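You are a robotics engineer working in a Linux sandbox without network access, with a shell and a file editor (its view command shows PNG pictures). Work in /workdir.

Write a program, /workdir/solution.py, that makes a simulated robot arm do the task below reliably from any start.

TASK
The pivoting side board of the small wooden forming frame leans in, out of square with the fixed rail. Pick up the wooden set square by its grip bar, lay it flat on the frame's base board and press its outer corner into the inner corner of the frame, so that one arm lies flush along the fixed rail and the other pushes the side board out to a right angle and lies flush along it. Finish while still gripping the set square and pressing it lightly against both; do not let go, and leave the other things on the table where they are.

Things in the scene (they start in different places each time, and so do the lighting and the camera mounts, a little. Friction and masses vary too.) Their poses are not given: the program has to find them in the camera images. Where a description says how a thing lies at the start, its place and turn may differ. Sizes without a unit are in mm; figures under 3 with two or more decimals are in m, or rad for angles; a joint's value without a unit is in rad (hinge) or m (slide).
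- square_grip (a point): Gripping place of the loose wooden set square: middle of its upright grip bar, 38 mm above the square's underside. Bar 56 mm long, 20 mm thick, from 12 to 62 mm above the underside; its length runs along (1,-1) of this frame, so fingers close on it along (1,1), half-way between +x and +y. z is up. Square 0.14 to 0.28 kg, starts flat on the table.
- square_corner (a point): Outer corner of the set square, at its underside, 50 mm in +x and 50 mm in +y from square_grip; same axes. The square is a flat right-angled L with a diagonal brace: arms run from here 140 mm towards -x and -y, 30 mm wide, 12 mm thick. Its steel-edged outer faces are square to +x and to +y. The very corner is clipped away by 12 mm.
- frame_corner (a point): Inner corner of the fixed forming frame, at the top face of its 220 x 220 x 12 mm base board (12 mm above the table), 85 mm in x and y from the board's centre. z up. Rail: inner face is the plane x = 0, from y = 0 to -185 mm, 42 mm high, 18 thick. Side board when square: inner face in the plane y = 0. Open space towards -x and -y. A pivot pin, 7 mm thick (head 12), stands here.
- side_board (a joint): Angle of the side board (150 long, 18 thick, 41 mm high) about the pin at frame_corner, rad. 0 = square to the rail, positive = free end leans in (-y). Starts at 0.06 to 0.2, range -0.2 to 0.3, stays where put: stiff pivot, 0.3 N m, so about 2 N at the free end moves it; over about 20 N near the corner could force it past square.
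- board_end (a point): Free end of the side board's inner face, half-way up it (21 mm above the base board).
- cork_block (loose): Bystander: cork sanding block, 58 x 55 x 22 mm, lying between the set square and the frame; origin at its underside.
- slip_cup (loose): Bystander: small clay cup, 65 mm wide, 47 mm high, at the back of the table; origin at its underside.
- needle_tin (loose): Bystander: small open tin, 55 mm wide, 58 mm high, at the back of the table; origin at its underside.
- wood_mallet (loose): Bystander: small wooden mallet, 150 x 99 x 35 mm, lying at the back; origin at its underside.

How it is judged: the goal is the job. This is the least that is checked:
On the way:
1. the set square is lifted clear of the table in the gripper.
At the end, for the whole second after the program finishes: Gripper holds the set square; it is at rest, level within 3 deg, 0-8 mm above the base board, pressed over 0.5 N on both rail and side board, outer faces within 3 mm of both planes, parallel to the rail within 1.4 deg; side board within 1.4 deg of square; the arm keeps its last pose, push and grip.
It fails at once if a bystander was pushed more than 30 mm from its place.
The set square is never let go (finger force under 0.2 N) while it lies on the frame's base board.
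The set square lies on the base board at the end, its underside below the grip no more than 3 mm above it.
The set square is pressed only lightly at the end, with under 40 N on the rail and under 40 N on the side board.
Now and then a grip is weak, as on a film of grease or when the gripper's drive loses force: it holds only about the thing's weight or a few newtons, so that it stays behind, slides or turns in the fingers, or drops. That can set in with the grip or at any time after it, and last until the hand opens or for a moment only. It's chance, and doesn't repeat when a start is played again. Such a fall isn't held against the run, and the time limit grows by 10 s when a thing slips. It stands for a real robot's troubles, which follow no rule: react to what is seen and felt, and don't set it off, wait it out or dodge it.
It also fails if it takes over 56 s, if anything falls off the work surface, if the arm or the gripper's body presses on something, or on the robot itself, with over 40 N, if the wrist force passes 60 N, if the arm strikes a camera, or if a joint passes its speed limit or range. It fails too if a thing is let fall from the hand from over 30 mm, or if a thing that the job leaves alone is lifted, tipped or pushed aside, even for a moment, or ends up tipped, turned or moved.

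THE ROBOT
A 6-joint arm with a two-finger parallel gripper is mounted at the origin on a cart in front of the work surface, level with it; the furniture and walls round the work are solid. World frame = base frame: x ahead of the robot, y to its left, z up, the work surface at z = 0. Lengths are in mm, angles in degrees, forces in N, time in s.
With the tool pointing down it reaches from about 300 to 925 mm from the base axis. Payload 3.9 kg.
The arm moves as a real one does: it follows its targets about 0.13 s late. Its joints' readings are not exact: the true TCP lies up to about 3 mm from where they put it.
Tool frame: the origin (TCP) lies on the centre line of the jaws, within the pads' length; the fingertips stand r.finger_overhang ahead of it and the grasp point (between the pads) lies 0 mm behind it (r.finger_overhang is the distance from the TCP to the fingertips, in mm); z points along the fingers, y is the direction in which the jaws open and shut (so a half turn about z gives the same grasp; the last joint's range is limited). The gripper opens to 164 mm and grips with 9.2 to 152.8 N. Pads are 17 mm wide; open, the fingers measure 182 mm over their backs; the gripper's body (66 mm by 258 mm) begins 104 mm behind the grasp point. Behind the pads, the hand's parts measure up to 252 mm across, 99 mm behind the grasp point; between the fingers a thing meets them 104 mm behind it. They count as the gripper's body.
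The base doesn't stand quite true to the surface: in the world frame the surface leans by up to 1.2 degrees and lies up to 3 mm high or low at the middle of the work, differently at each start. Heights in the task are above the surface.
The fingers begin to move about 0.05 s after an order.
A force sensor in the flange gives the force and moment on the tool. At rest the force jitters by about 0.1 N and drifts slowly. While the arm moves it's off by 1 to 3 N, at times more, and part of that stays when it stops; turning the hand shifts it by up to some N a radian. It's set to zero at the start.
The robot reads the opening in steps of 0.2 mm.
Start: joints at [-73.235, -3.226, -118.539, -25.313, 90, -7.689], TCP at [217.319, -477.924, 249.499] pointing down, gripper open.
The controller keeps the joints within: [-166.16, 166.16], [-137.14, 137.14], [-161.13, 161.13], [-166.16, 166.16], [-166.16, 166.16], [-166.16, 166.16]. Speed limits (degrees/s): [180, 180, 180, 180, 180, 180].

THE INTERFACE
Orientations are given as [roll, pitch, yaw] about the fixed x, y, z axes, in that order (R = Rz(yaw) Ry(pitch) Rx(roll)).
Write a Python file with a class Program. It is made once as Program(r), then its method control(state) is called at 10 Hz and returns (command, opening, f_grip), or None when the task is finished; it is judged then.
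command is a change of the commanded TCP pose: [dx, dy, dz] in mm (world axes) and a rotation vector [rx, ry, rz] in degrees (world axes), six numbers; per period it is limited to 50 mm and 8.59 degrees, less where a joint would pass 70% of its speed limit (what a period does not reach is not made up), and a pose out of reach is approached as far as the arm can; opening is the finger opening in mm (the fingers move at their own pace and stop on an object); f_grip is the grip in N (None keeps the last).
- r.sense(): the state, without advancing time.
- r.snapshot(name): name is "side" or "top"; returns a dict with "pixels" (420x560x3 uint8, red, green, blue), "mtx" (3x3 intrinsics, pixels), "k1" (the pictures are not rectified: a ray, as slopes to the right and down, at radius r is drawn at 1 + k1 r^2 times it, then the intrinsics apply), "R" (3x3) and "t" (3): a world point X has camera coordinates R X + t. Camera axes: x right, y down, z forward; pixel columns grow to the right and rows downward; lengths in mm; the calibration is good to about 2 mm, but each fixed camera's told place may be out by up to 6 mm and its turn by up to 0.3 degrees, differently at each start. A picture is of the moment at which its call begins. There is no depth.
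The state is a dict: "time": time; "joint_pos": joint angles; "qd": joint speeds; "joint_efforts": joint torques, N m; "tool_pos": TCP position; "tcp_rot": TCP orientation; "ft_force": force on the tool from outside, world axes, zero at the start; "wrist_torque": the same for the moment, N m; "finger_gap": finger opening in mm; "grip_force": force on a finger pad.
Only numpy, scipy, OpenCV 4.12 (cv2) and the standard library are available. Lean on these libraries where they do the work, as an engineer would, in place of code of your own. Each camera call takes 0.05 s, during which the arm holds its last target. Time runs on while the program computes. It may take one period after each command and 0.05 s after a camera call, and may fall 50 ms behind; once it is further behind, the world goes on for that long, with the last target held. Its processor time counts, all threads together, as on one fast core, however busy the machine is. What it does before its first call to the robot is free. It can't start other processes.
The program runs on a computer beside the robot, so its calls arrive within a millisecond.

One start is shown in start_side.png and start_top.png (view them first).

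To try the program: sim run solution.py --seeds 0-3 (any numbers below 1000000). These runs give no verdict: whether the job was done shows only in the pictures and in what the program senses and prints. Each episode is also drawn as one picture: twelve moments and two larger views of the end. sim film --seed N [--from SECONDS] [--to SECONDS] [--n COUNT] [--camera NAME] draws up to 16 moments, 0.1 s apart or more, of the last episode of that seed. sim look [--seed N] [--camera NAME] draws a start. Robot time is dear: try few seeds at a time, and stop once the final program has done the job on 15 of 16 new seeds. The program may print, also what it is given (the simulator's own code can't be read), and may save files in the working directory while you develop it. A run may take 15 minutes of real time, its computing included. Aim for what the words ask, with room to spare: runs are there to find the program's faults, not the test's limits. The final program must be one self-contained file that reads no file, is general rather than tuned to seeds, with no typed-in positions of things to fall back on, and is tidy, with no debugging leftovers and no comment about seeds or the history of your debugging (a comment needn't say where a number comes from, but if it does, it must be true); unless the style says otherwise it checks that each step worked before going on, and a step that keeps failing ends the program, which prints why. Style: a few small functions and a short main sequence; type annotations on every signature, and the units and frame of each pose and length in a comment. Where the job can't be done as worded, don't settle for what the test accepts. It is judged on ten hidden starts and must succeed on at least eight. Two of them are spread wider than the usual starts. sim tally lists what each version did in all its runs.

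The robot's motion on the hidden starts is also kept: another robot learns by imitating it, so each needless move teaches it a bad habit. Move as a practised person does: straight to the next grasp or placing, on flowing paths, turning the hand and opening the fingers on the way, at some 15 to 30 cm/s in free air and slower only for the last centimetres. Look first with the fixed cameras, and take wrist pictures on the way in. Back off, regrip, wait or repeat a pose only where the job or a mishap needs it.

```bash
cd /workdir; ls -la; sim --help; nproc; python3 -c "import cv2,scipy;print(cv2.__version__,scipy.__version__)"
```

View /workdir/start_side.png

View /workdir/start_top.png

```text
total 644
drwxr-xr-x  3 agent agent   4096 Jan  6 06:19 .
drwxr-xr-x 23 root  root    4096 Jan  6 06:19 ..
drwxr-xr-x  2 agent agent   4096 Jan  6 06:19 pics
-rw-r--r--  1 agent agent 277056 Jan  1  1970 start_side.png
-rw-r--r--  1 agent agent 364736 Jan  1  1970 start_top.png
usage: sim [-h] {run,look,film,tally} ...

positional arguments:
  {run,look,film,tally}

options:
  -h, --help            show this help message and exit
4
4.12.0 1.16.1
```

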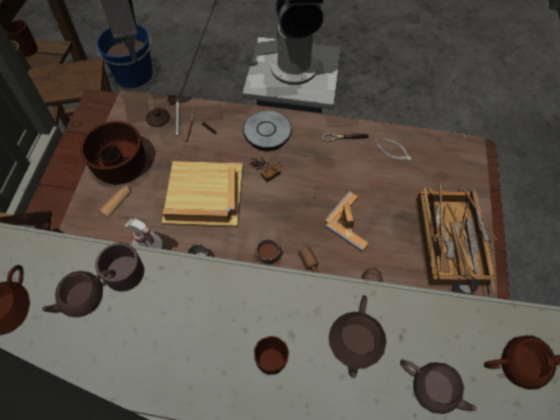

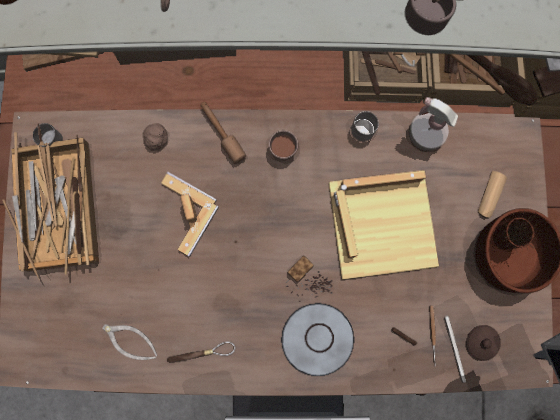

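```bash
cd /workdir; ls pics; for c in run look film tally; do sim $c --help; done
cat > grab.py <<'E'
import numpy as np, pickle, time, os
class Program:
    def __init__(s,r):
        s.r=r
        d={n:r.snapshot(n) for n in ("top","side")}
        d['state']=r.sense()
        print(d['state'], r.finger_overhang, [a for a in dir(r) if not a.startswith('_')])
        for n in ("top","side"): print({k:v for k,v in d[n].items() if k!='pixels'})
        os.makedirs('data',exist_ok=True)
        pickle.dump(d,open('data/g_%d.pkl'%int(time.time()*1000+os.getpid()),'wb'))
    def control(s,st): return None
E
sim run grab.py --seeds 0-1; ls data pics
```

```text
usage: sim run [-h] [--seeds SEEDS] [--film] program

positional arguments:
  program

options:
  -h, --help     show this help message and exit
  --seeds SEEDS
  --film
usage: sim look [-h] [--seed SEED] [--camera CAMERA]

options:
  -h, --help       show this help message and exit
  --seed SEED
  --camera CAMERA
usage: sim film [-h] [--seed SEED] [--from START] [--to STOP] [--n N]
                [--camera CAMERA]

options:
  -h, --help       show this help message and exit
  --seed SEED
  --from START
  --to STOP
  --n N
  --camera CAMERA
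usage: sim tally [-h] [program]

positional arguments:
  program

options:
  -h, --help  show this help message and exit
seed 0: ran (1.4 s)
  peaks (forces smoothed over 0.04 s; joint_speed as a share of its limit): {'wrist_N': 0.03, 'joint_speed': 0.0}
  printed:
    {'time': 0.1, 'joint_pos': array([ -73.23429739,   -3.22309432, -118.54153311,  -25.28820444,
             90.00210984,   -7.68861697]), 'qd': array([-0.09956251, -0.15531556,  0.02567018,  0.03087354, -0.08661144,
           -0.00338319]), 'joint_efforts': array([-6.97395860e-02, -3.10482665e+01,  3.33262407e+01, -7.87547519e+00,
           -2.58626649e-02,  6.57900760e-02]), 'tool_pos': array([ 217.2959471 , -477.77505873,  249.35584068]), 'tcp_rot': array([-1.79993864e+02,  2.96802684e-02, -6.55456794e+01]), 'ft_force': array([ 0.00242808, -0.17546884,  0.08458545]), 'wrist_torque': array([ 0.01063435, -0.00327098,  0.00735055]), 'grip_force': 0.0, 'finger_gap': 164.052} 11.0 ['PlanningError', 'finger_overhang', 'sense', 'snapshot']
    {'mtx': array([[612.23805391,   0.        , 270.3309232 ],
           [  0.        , 612.23805391, 208.7240242 ],
           [  0.        ,   0.        ,   1.        ]]), 'k1': -0.20451890211837861, 'R': array([[ 0.00262266, -0.99995638, -0.0089649 ],
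           [-0.98887207, -0.00125988, -0.14876307],
           [ 0.14874529,  0.00925529, -0.98883223]]), 't': array([  65.02815454,  622.99157997, 1279.3255852 ])}
    {'mtx': array([[471.08783733,   0.        , 279.87809917],
           [  0.        , 471.08783733, 212.2842762 ],
           [  0.        ,   0.        ,   1.        ]]), 'k1': -0.11237731584187557, 'R': array([[-0.15687118,  0.98760613,  0.00505712],
           [ 0.8468668 ,  0.13714721, -0.51381637],
           [-0.50814176, -0.07632027, -0.85788529]]), 't': array([  57.06975606, -480.88760745, 1670.22130281])}
seed 1: ran (1.4 s)
  peaks (forces smoothed over 0.04 s; joint_speed as a share of its limit): {'wrist_N': 0.03, 'joint_speed': 0.0}
  printed:
    {'time': 0.1, 'joint_pos': array([ -73.23363263,   -3.22226596, -118.57638892,  -25.29081809,
             90.00187308,   -7.687489  ]), 'qd': array([ 0.02917522, -0.02585242,  0.04088722, -0.02746   ,  0.03051514,
           -0.01021048]), 'joint_efforts': array([ 3.82478121e-01, -3.12801034e+01,  2.95072299e+01, -7.82352010e+00,
            7.25769247e-02,  7.60105704e-03]), 'tool_pos': array([ 217.22571866, -477.52525175,  249.02765052]), 'tcp_rot': array([-1.79989675e+02,  6.24853444e-02, -6.55461390e+01]), 'ft_force': array([ 0.27876593, -0.07583716,  0.06112695]), 'wrist_torque': array([-0.00467523,  0.00421162,  0.00645458]), 'grip_force': 0.0, 'finger_gap': 164.052} 11.0 ['PlanningError', 'finger_overhang', 'sense', 'snapshot']
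    {'mtx': array([[612.23805391,   0.        , 270.3309232 ],
           [  0.        , 612.23805391, 208.7240242 ],
           [  0.        ,   0.        ,   1.        ]]), 'k1': -0.20451890211837861, 'R': array([[-0.01908752, -0.99980146,  0.00571909],
           [-0.99393768,  0.01835549, -0.10840186],
           [ 0.10827537, -0.00775354, -0.9940907 ]]), 't': array([  60.66359085,  590.22964697, 1297.74330154])}
    {'mtx': array([[471.08783733,   0.        , 279.87809917],
           [  0.        , 471.08783733, 212.2842762 ],
           [  0.        ,   0.        ,   1.        ]]), 'k1': -0.11237731584187557, 'R': array([[-0.17027935,  0.9853866 , -0.00426603],
           [ 0.83802781,  0.14253491, -0.5266813 ],
           [-0.51837664, -0.093258  , -0.85005212]]), 't': array([  72.51372902, -484.71022742, 1704.17977414])}
2 run
data:
g_1799216377147.pkl
g_1799216377157.pkl

pics:
```

```bash
cd /workdir; sim look --seed 0; sim look --seed 0 --camera top; ls -la pics; cat > v.py <<'E'
import pickle,glob,cv2,numpy as np
for i,f in enumerate(sorted(glob.glob('data/g_*'))):
    d=pickle.load(open(f,'rb'))
    print(f,[ (-d[n]['R'].T@d[n]['t']).round() for n in ('top','side')])
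    cv2.imwrite(f'pics/t{i}.png',cv2.resize(np.vstack([d['top']['pixels'],d['side']['pixels']])[...,::-1],None,fx=2,fy=2,interpolation=cv2.INTER_CUBIC))
E
python3 v.py; file pics/*
```

```text
picture: /workdir/pics/look_1.png
picture: /workdir/pics/look_2.png
total 628
drwxr-xr-x 2 agent agent   4096 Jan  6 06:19 .
drwxr-xr-x 4 agent agent   4096 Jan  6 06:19 ..
-rw-r--r-- 1 agent agent 273629 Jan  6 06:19 look_1.png
-rw-r--r-- 1 agent agent 357452 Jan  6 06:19 look_2.png
data/g_1799216377147.pkl [array([ 426.,   54., 1358.]), array([1265.,  137., 1185.])]
data/g_1799216377157.pkl [array([ 447.,   60., 1354.]), array([1302.,  157., 1194.])]
bash: file: command not found
```

View /workdir/pics/t0.png

View /workdir/pics/t1.png

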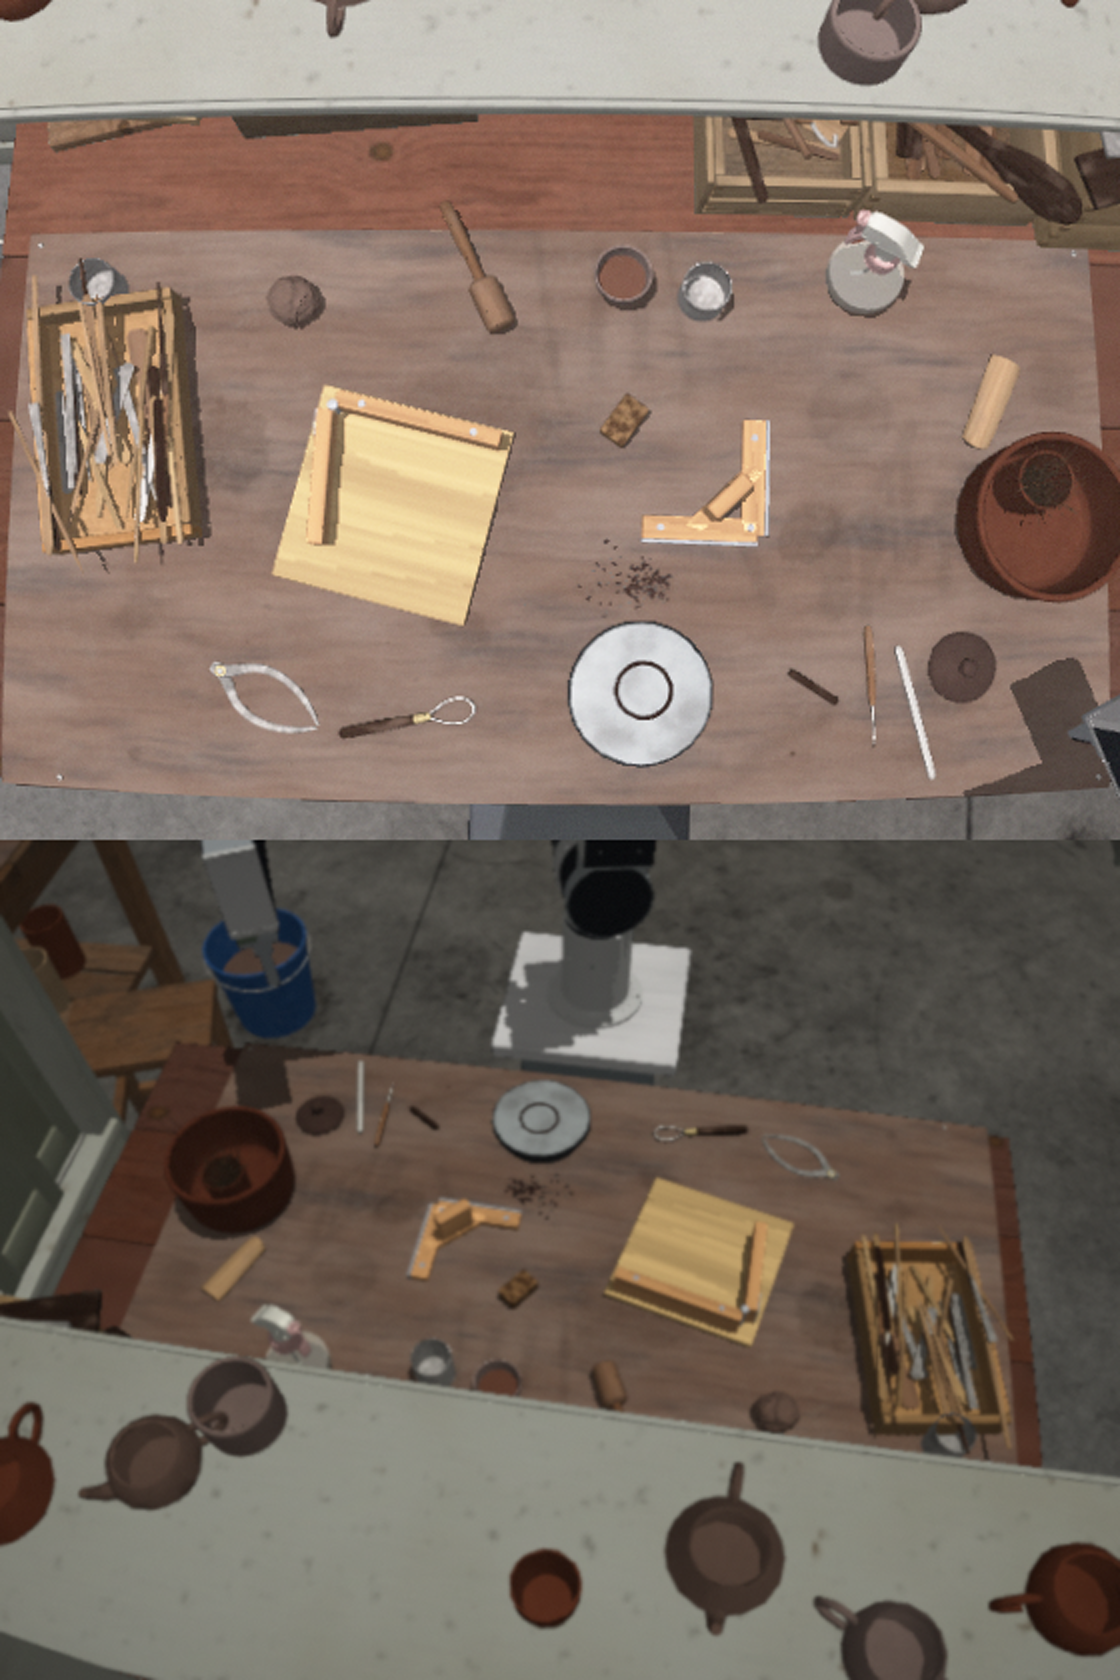

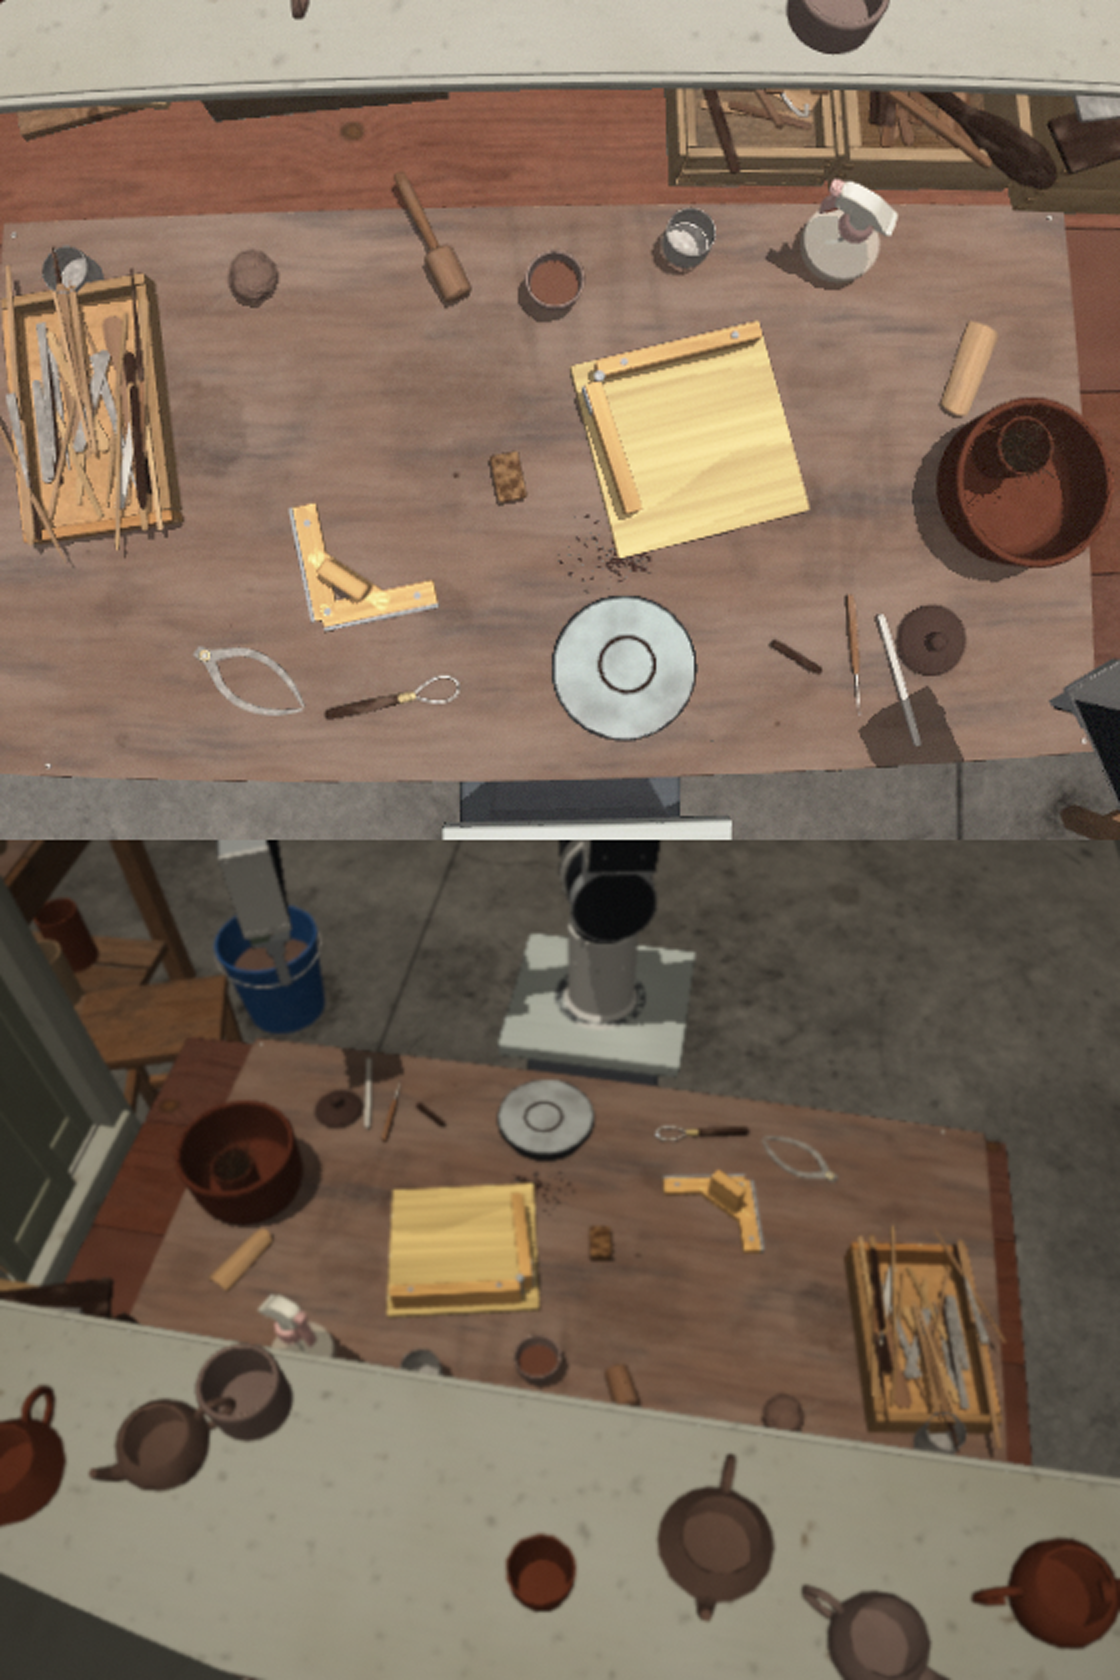

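```bash
cd /workdir; sed -i '/print(/d' grab.py; sim run grab.py --seeds 2-13 | tail -3; cat > v.py <<'E'
import pickle,glob,cv2,numpy as np
def project(c,P):
    q=P@c['R'].T+c['t']; s=q[...,:2]/q[...,2:]; s=s*(1+c['k1']*(s**2).sum(-1,keepdims=True))
    return s@c['mtx'][:2,:2].T+c['mtx'][:2,2]
def rect(c,z,x0=250,x1=800,y0=-500,y1=500,st=2):
    X,Y=np.meshgrid(np.arange(x1,x0,-st),np.arange(y1,y0,-st),indexing='ij')
    uv=project(c,np.stack([X,Y,X*0+z],-1).astype(float)).astype(np.float32)
    return cv2.remap(c['pixels'],uv[...,0],uv[...,1],cv2.INTER_CUBIC)
D=[pickle.load(open(f,'rb')) for f in sorted(glob.glob('data/g_*'))]
if __name__=='__main__':
    ims=[rect(d['top'],12) for d in D]+[rect(D[0]['side'],12)]
    cv2.imwrite('pics/all.png',np.vstack([np.hstack(ims[i:i+3]) for i in range(0,15,3)])[...,::-1])
E
python3 v.py
```

View /workdir/pics/all.png

```text
seed 13: ran (1.4 s)
  peaks (forces smoothed over 0.04 s; joint_speed as a share of its limit): {'wrist_N': 0.03, 'joint_speed': 0.0}
12 run
```

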